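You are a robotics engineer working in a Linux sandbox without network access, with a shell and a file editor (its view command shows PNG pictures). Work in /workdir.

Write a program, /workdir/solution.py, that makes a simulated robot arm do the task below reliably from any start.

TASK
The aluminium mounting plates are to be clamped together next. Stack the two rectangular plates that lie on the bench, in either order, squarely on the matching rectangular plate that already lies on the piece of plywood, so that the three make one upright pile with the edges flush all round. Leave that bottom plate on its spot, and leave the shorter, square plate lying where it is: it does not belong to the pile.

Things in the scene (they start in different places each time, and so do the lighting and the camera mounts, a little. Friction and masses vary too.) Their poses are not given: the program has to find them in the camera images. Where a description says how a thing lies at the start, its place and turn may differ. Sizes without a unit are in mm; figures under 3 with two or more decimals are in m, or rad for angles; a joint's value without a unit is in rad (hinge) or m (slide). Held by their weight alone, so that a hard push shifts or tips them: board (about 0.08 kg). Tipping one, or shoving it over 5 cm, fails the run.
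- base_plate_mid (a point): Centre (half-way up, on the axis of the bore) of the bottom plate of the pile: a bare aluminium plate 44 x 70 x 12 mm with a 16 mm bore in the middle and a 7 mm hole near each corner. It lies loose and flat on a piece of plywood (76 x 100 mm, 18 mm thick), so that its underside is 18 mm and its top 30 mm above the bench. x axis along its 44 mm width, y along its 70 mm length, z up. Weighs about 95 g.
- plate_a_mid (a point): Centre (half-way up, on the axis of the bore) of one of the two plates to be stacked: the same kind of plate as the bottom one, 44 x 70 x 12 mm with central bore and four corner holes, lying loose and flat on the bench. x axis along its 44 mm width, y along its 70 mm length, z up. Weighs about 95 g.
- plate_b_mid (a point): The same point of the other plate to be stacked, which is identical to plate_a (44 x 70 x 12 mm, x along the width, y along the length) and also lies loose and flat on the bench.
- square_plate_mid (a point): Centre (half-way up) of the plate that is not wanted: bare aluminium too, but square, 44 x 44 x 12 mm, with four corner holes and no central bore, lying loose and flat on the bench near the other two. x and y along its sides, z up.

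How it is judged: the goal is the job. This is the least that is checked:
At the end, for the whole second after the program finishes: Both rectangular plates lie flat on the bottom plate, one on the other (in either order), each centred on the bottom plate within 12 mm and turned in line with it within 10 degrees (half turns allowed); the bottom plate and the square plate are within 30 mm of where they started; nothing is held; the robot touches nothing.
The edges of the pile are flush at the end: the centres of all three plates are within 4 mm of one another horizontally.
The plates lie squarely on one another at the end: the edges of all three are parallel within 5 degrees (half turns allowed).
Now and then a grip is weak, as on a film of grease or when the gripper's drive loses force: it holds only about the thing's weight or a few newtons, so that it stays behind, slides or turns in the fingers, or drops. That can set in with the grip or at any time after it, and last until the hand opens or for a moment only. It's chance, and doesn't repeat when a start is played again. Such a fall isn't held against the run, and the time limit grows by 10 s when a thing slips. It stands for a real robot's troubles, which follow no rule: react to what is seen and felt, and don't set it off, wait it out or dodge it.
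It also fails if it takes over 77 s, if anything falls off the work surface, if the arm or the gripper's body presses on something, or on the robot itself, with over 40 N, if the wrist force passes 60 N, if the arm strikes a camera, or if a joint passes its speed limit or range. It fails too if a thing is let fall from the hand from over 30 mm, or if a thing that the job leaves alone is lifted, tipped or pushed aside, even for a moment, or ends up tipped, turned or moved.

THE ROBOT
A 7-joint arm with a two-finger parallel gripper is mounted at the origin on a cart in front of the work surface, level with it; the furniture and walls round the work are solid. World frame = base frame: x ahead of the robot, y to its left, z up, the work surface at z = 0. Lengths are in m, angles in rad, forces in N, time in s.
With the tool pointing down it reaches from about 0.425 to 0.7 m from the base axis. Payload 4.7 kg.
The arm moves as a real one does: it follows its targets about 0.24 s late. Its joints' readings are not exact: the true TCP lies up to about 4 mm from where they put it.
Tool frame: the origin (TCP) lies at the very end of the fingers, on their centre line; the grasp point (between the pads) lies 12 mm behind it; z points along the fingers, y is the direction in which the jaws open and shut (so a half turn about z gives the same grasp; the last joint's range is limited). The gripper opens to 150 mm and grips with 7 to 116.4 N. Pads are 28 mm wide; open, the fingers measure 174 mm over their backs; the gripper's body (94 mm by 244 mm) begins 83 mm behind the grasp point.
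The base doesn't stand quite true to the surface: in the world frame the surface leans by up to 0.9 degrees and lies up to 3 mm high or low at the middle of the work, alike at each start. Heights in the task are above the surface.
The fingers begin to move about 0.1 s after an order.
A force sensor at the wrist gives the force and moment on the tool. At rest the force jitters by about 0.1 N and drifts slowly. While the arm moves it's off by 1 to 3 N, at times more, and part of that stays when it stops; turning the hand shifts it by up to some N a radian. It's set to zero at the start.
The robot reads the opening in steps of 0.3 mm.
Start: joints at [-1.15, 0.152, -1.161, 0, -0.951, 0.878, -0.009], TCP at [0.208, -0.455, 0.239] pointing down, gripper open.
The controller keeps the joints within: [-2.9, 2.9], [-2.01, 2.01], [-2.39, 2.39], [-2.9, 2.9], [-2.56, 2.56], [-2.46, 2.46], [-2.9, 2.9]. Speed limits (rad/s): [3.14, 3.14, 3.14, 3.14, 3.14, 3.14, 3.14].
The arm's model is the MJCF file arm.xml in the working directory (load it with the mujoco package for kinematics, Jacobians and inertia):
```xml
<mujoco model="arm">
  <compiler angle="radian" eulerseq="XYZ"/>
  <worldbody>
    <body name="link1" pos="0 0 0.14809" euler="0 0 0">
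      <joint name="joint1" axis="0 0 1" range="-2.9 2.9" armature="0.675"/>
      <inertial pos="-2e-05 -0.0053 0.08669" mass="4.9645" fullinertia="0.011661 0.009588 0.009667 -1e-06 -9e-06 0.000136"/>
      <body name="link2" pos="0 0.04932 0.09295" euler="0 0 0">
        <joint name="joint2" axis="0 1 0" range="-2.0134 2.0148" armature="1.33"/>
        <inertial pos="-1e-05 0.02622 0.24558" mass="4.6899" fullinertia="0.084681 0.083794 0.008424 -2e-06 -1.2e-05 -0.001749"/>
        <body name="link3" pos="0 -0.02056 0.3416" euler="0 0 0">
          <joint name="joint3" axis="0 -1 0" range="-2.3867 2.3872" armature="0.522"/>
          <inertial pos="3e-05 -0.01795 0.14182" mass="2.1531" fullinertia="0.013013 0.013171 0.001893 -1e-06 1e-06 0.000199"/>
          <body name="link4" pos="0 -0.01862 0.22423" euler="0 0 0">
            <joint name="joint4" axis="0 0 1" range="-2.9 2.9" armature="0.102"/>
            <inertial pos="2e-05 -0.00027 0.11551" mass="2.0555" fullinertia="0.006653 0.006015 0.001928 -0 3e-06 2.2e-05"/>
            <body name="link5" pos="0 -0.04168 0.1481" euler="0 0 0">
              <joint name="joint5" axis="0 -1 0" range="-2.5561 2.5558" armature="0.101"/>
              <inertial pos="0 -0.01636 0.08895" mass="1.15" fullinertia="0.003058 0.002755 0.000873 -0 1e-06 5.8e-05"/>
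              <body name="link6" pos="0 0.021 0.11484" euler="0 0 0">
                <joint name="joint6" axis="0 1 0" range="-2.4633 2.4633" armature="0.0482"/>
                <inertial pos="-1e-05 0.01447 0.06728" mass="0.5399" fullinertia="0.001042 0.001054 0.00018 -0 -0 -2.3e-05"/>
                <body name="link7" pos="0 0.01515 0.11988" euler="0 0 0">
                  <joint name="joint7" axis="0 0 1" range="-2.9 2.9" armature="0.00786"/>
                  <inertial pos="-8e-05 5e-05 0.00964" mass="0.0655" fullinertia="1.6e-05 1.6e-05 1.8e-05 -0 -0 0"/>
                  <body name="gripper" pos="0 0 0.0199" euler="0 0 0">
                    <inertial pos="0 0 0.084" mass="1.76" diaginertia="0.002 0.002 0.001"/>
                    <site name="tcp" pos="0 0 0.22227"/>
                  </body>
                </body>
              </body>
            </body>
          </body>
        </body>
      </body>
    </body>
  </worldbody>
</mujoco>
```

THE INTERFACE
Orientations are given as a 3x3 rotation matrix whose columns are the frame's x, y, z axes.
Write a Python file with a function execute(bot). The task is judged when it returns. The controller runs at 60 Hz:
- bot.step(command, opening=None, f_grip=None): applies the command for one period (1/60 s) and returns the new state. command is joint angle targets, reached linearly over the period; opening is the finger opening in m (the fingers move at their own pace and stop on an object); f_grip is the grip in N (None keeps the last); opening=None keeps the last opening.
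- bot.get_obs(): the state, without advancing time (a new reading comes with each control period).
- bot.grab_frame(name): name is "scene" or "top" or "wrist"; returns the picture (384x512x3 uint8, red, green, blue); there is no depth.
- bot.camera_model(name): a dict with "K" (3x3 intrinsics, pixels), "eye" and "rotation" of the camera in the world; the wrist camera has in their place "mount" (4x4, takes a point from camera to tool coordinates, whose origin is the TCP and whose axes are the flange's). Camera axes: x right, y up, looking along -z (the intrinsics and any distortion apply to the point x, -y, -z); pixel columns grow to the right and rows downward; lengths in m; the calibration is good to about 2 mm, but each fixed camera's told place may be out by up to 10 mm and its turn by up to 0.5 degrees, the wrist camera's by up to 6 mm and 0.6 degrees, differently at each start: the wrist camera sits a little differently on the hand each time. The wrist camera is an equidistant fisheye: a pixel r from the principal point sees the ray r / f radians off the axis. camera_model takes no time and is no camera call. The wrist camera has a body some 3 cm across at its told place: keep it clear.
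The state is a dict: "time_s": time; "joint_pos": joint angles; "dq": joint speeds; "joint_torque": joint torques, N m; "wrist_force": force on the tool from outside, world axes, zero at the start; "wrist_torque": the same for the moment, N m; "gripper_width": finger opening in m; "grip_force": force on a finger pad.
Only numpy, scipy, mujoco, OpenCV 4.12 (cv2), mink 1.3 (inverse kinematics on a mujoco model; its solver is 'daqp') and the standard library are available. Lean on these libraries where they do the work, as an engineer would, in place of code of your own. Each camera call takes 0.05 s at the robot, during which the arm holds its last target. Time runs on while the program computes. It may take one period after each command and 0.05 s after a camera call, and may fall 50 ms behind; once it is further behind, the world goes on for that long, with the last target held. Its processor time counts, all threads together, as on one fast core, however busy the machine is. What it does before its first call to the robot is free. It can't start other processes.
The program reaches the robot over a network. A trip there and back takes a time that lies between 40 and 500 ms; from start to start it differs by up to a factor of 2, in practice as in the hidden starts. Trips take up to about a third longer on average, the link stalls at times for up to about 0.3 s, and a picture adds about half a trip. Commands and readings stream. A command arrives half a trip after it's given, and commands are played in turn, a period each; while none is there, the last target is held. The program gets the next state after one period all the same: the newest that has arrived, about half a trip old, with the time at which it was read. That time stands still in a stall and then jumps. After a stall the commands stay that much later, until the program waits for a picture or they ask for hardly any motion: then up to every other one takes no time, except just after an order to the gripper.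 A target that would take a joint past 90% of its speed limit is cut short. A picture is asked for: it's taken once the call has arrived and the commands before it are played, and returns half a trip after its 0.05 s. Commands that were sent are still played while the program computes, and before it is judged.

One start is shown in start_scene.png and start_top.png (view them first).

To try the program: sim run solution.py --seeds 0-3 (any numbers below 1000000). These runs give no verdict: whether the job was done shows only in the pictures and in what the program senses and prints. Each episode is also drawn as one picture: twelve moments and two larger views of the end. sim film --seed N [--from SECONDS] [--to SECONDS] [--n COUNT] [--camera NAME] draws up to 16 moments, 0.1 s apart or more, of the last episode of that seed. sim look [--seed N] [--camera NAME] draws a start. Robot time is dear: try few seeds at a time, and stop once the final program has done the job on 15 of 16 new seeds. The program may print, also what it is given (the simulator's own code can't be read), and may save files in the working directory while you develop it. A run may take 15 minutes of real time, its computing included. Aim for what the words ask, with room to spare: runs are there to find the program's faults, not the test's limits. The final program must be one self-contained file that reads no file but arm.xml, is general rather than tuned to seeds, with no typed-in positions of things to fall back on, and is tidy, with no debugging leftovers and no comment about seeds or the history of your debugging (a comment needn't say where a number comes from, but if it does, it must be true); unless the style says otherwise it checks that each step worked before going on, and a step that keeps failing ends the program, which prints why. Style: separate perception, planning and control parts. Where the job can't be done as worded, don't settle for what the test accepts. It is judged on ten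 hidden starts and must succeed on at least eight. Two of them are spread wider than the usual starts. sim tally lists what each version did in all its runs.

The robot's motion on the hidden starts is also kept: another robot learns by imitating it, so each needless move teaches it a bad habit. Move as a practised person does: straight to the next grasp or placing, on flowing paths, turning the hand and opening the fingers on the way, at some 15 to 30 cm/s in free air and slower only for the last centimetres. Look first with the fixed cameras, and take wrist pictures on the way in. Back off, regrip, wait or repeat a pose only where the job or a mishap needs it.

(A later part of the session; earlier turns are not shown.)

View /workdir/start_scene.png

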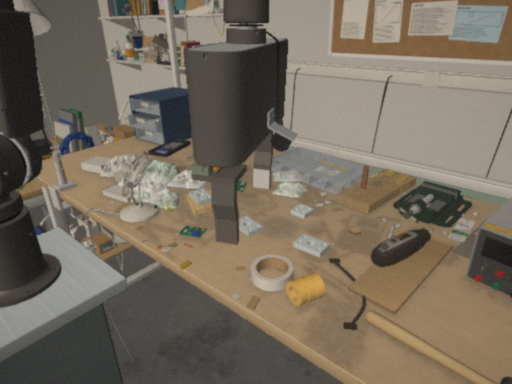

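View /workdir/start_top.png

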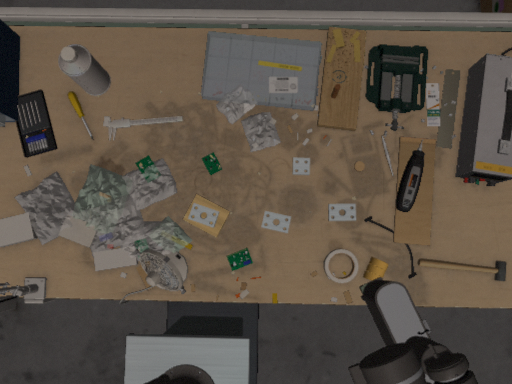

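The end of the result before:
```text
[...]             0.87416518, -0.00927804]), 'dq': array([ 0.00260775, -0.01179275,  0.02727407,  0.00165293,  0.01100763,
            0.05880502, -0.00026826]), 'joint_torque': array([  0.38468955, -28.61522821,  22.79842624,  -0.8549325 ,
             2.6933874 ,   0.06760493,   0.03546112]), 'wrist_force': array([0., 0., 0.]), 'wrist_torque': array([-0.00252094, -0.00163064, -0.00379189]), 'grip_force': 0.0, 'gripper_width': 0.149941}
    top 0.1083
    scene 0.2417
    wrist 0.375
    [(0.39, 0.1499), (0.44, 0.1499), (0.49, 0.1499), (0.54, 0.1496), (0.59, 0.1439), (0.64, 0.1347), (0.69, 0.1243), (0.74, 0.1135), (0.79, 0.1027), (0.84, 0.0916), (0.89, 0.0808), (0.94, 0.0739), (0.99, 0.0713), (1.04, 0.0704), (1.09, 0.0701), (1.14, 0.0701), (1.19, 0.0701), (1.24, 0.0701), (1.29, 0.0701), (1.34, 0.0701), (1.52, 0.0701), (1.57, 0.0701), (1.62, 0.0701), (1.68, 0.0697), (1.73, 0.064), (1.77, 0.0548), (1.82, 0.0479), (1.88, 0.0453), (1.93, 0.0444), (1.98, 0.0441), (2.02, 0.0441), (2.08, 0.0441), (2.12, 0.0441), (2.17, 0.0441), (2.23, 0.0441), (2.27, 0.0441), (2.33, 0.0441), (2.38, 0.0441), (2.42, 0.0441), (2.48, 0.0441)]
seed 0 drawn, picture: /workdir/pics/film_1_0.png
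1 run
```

```bash
cd /workdir; python -c "
import pickle,cv2,numpy as np
D=pickle.load(open('dev/p0.pkl','rb'))
im=D['im']
cv2.imwrite('m0.png',cv2.resize(np.vstack([np.hstack(im[1:3]),np.hstack(im[3:5])])[...,::-1],None,fx=1.6,fy=1.6,interpolation=cv2.INTER_CUBIC))
print(np.abs(im[0][...,::-1].astype(int)-cv2.imread('looks/top_0.png')).mean())
np.set_printoptions(precision=4,suppress=True,linewidth=150)
for s in D['log'][::10]: print(s['joint_pos'],s['wrist_force'])
"
```

View /workdir/m0.png

View /workdir/pics/film_1_0.png

```text
1.3828362358940973
[-1.1557  0.1581 -1.1703  0.0045 -0.9559  0.8734 -0.0093] [ 0.6912 -1.1574  3.9681]
[-1.1558  0.1583 -1.1707  0.0044 -0.956   0.8735 -0.0093] [ 0.2104 -0.2615  2.6068]
[-1.1557  0.1586 -1.171   0.0045 -0.9561  0.8735 -0.0093] [ 0.4316 -0.5649  2.083 ]
[-1.1558  0.1586 -1.171   0.0045 -0.9561  0.8736 -0.0093] [ 0.545  -0.4267  2.0122]
[-1.1557  0.1586 -1.1711  0.0045 -0.956   0.8735 -0.0093] [ 0.5686 -0.3585  2.7859]
[-1.1557  0.159  -1.1716  0.0045 -0.956   0.8735 -0.0093] [ 0.7272 -0.427   3.0445]
[-1.1557  0.159  -1.1717  0.0045 -0.956   0.8735 -0.0093] [ 0.5797 -0.3932  3.036 ]
[-1.1557  0.1591 -1.1717  0.0045 -0.956   0.8735 -0.0093] [ 0.6948 -0.4024  2.8959]
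[-1.1557  0.1591 -1.1717  0.0045 -0.956   0.8735 -0.0093] [ 0.6152 -0.5396  2.9332]
[-1.1557  0.159  -1.1717  0.0045 -0.956   0.8735 -0.0093] [ 0.6339 -0.3     2.9661]
[-1.1557  0.159  -1.1717  0.0044 -0.956   0.8735 -0.0093] [ 0.5998 -0.4258  2.8524]
[-1.1557  0.159  -1.1717  0.0045 -0.956   0.8735 -0.0093] [ 0.7021 -0.2156  2.9173]
```

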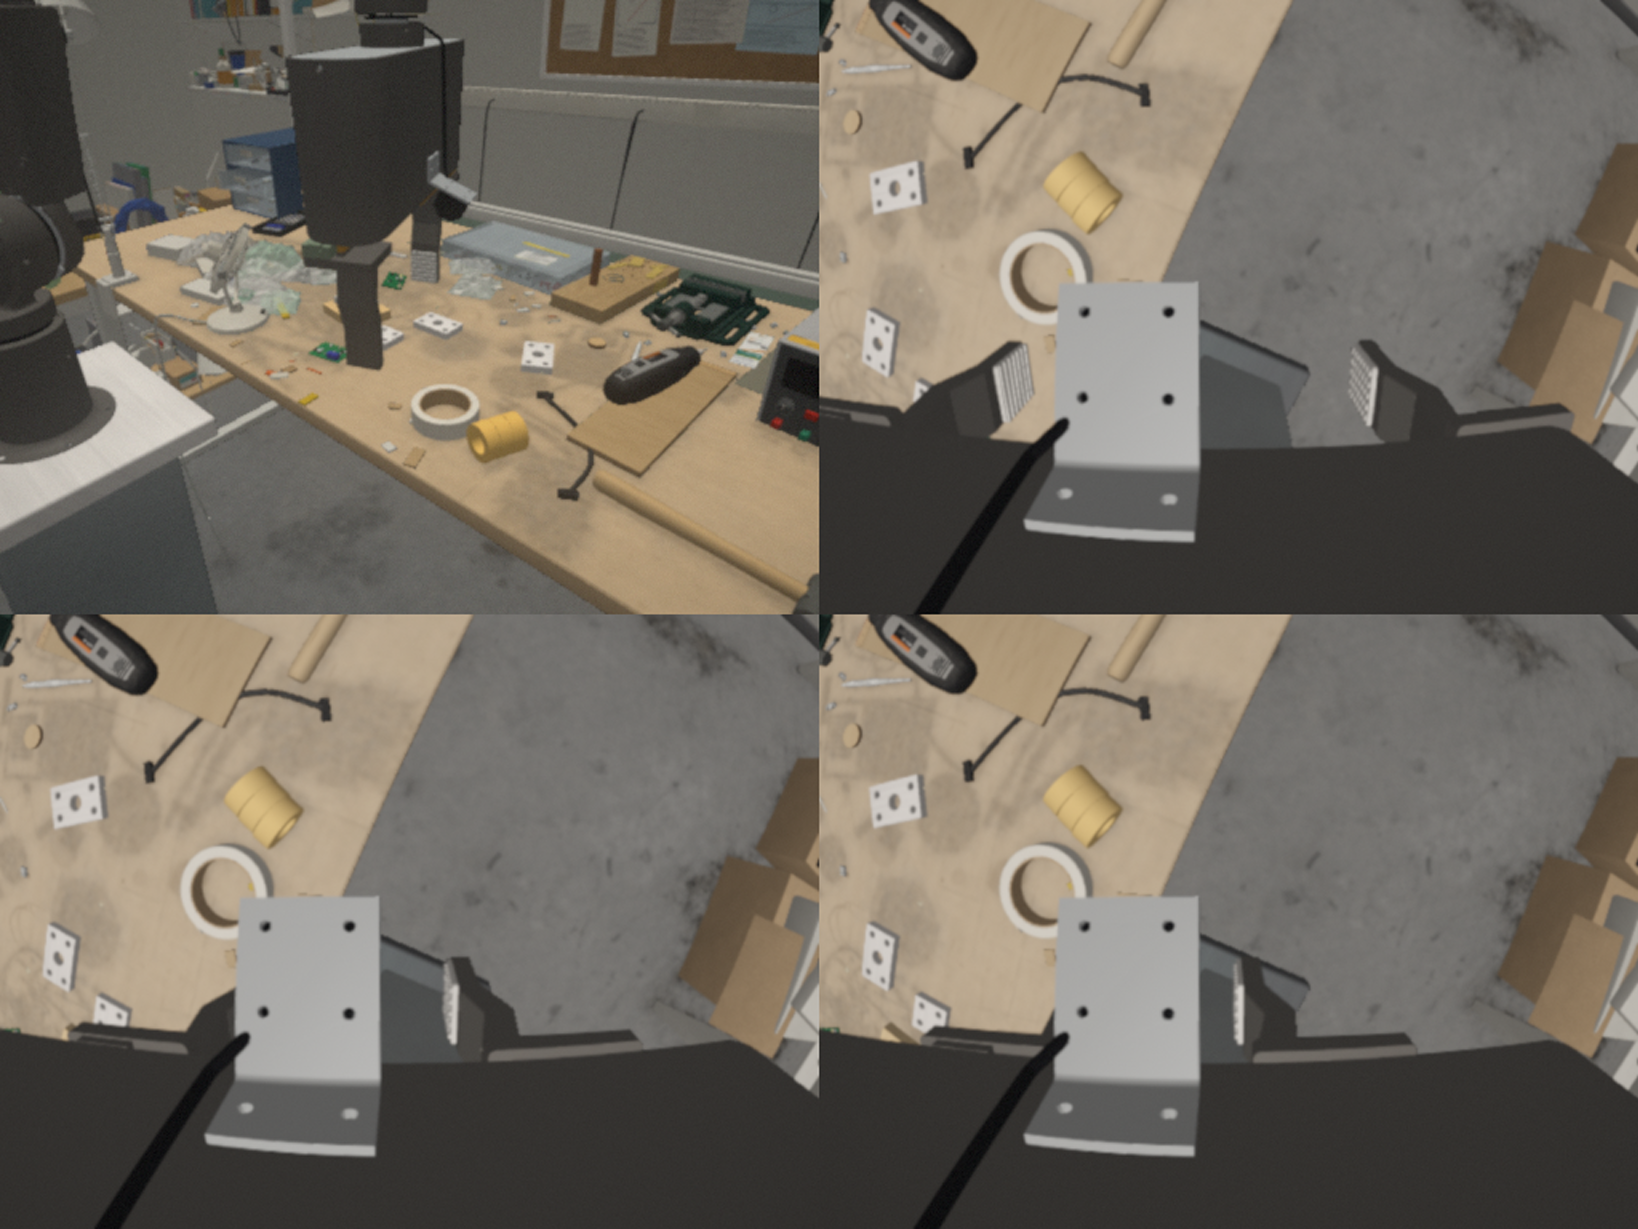

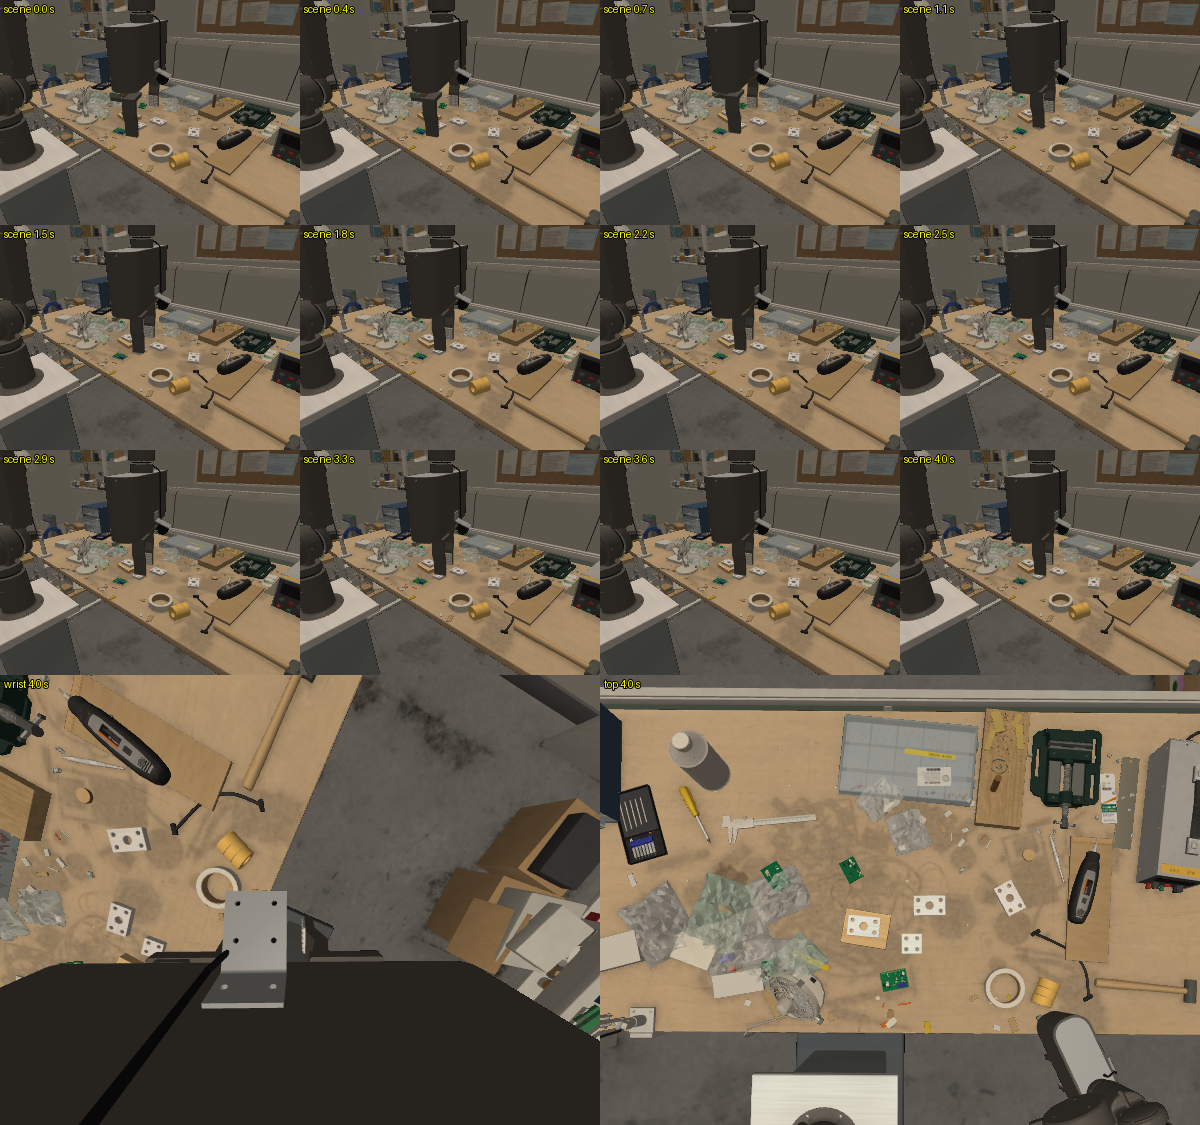

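```bash
cd /workdir; for s in $(seq 0 39); do p=$(sim look --seed $s --camera wrist | sed 's/picture: //'); cp $p looks/wrist_$s.png; done; python -c "
import cv2,numpy as np
ims=[cv2.resize(cv2.imread(f'looks/wrist_{s}.png')[140:350,70:400],None,fx=1.45,fy=1.45,interpolation=cv2.INTER_CUBIC) for s in range(16)]
cv2.imwrite('m0.png',np.vstack([np.hstack(ims[i*4:i*4+4]) for i in range(4)]))
cv2.imwrite('m1.png',cv2.resize(cv2.imread(f'looks/wrist_0.png')[160:345,70:390],None,fx=6,fy=6,interpolation=cv2.INTER_CUBIC))
"
```

View /workdir/m0.png

View /workdir/m1.png

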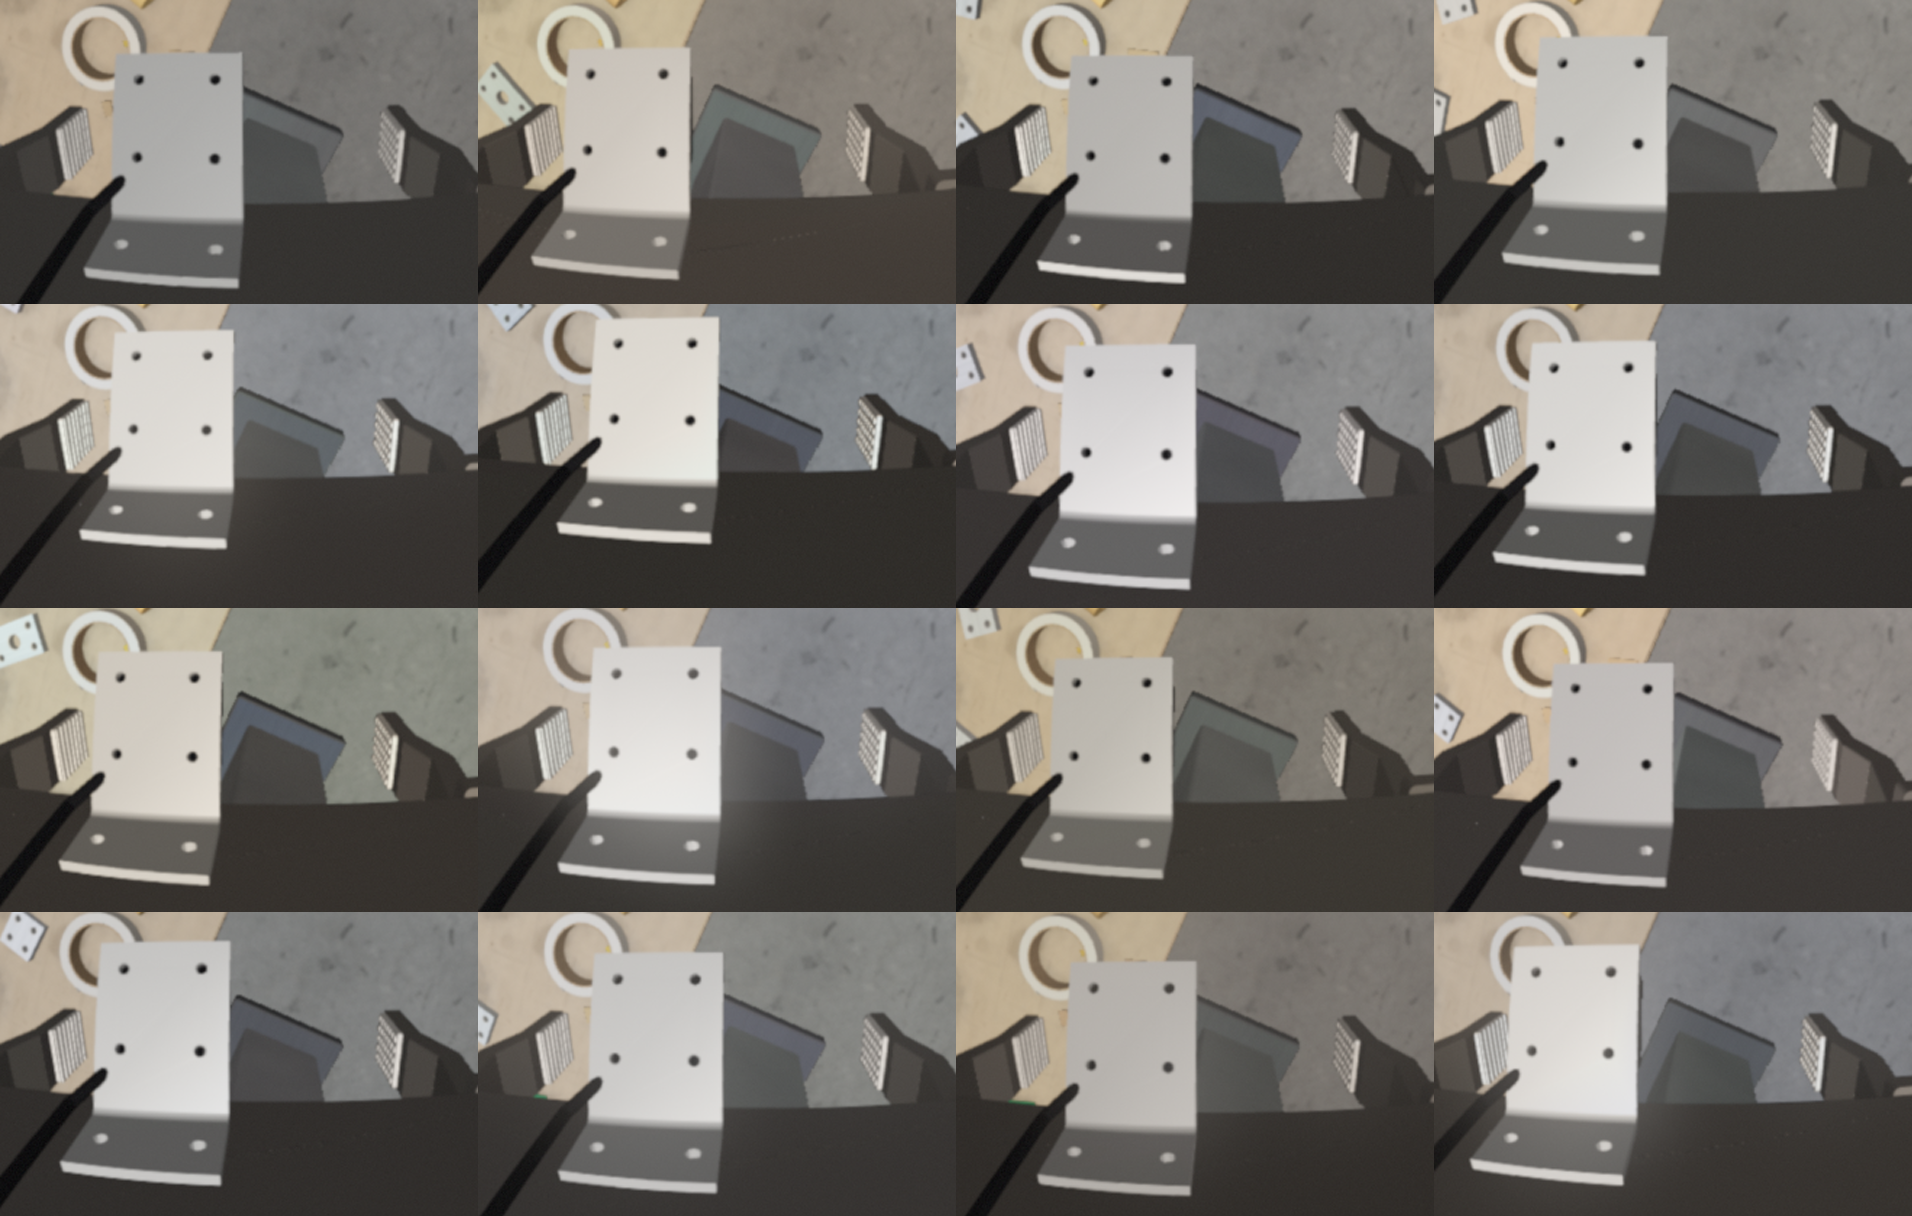

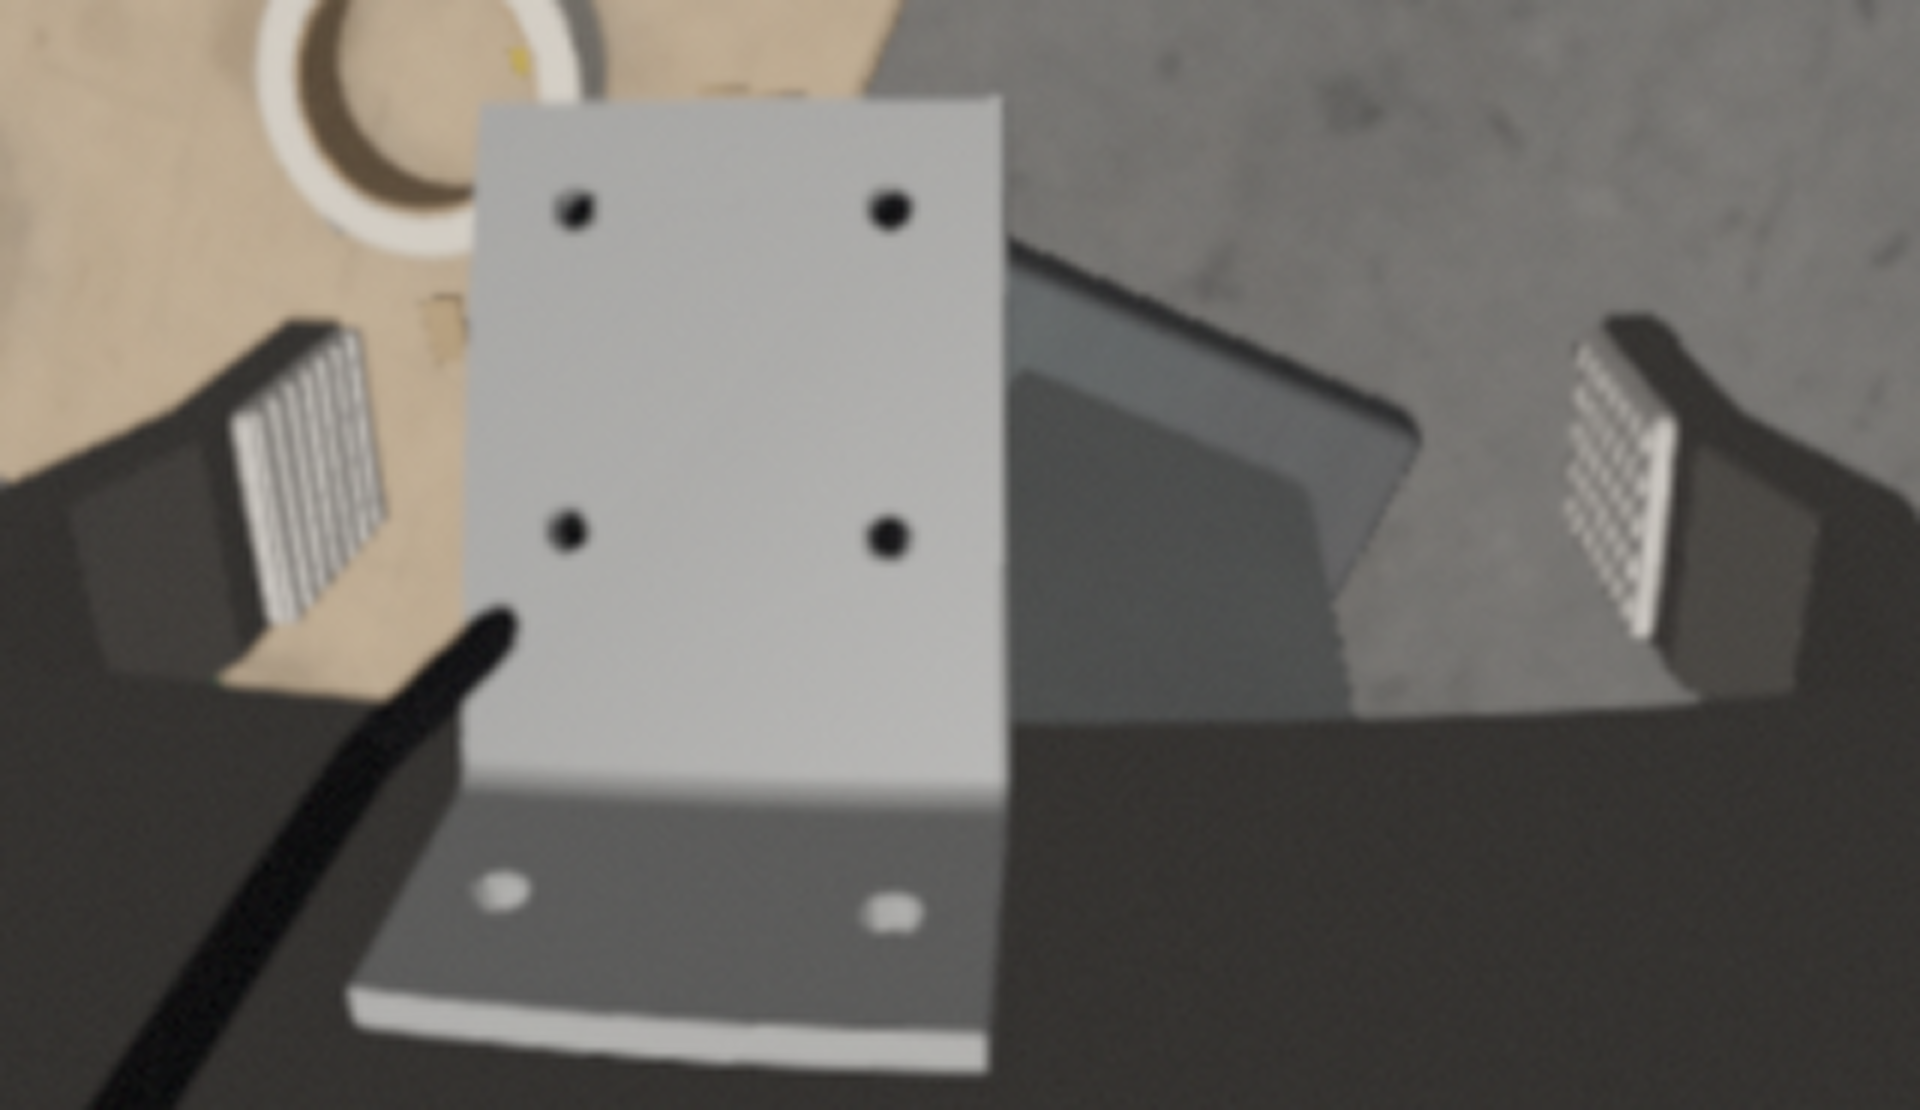

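```bash
cd /workdir; cat > dev/t1.py <<'E'
import pickle,cv2,numpy as np,time
D=pickle.load(open('dev/p0.pkl','rb')); C=D['cams']['top']
def proj(P):
    c=(P-C['eye'])@C['rotation']; K=C['K']
    return np.stack([K[0,2]+K[0,0]*c[...,0]/-c[...,2],K[1,2]-K[1,1]*c[...,1]/-c[...,2]],-1)
res=.001
xs=np.arange(.3,.8,res);ys=np.arange(-.5,.25,res)
G=np.stack([*np.meshgrid(xs,ys,indexing='ij'),np.full((len(xs),len(ys)),.012)],-1)
uv=proj(G).astype(np.float32)
im=cv2.remap(cv2.imread('looks/top_0.png'),uv,None,cv2.INTER_CUBIC)
for x in np.arange(.3,.8,.1): cv2.line(im,(0,int((x-.3)/res)),(10,int((x-.3)/res)),(0,0,255))
cv2.imwrite('m0.png',cv2.resize(im,None,fx=2,fy=2))
E
python dev/t1.py
cat > dev/k1.py <<'E'
import mujoco,mink,numpy as np,time
np.set_printoptions(precision=3,suppress=True,linewidth=150)
m=mujoco.MjModel.from_xml_path('arm.xml')
c=mink.Configuration(m); q0=np.array([-1.15, 0.152, -1.161, 0, -0.951, 0.878, -0.009]); c.update(q0)
print(c.get_transform_frame_to_world('tcp','site').as_matrix())
ft=mink.FrameTask('tcp','site',1.,.3); pt=mink.PostureTask(m,np.array([0,1,1,5,1,1,0])*1e-3); pt.set_target(q0)
def T(x,y,z,a):
    M=np.eye(4); M[:3,0]=np.cos(a),np.sin(a),0; M[:3,2]=0,0,-1; M[:3,1]=np.cross(M[:3,2],M[:3,0]); M[:3,3]=x,y,z; return M
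for p in [(.4,-.2,0,2),(.5,-.2,0,2),(.6,-.2,0,3),(.7,-.1,0,4),(.72,-.25,0,4),(.72,-.25,.15,4),(.45,.1,.04,4.7)]:
    ft.set_target(mink.SE3.from_matrix(T(*p))); t=time.time()
    for i in range(50): c.integrate_inplace(mink.solve_ik(c,[ft,pt],1.,'daqp',1e-6)*.5,1.)
    print(p,c.q,ft.compute_error(c)*1000,(time.time()-t)/50)
E
python dev/k1.py
```

View /workdir/m0.png

```text
[[-0.417  0.909 -0.     0.208]
 [ 0.909  0.417  0.    -0.454]
 [ 0.     0.    -1.     0.238]
 [ 0.     0.     0.     1.   ]]
(0.4, -0.2, 0, 2) [-0.474  0.126 -1.758  0.    -0.806  0.452  0.668] [ 0.002 -0.001  0.001 -0.008 -0.01  -0.   ] 0.0003862142562866211
(0.5, -0.2, 0, 2) [-0.389  0.362 -1.481  0.    -0.761  0.538  0.753] [ 0.001 -0.001  0.001 -0.005 -0.005  0.   ] 0.00019262313842773437
(0.6, -0.2, 0, 3) [-0.329  0.608 -1.151  0.    -0.709  0.673 -0.187] [-0.001 -0.     0.001 -0.     0.002 -0.   ] 0.00016999244689941406
(0.7, -0.1, 0, 4) [-0.148  0.825 -0.838  0.    -0.639  0.84  -1.007] [-0.002 -0.003  0.    -0.013  0.008 -0.   ] 0.00019795894622802733
(0.72, -0.25, 0, 4) [-0.34   1.019 -0.552  0.    -0.532  1.039 -1.199] [-0.003 -0.008 -0.001 -0.036  0.014  0.   ] 0.00018846988677978516
(0.72, -0.25, 0.15, 4) [-0.34   1.018 -0.267  0.    -0.401  1.455 -1.199] [-0.008 -0.02  -0.007 -0.087  0.035 -0.   ] 0.00016454696655273437
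(0.45, 0.1, 0.04, 4.7) [ 0.209  0.118 -1.665  0.    -0.84   0.518 -1.35 ] [ 0.     0.002  0.001  0.011 -0.002 -0.   ] 0.00016734123229980469
```

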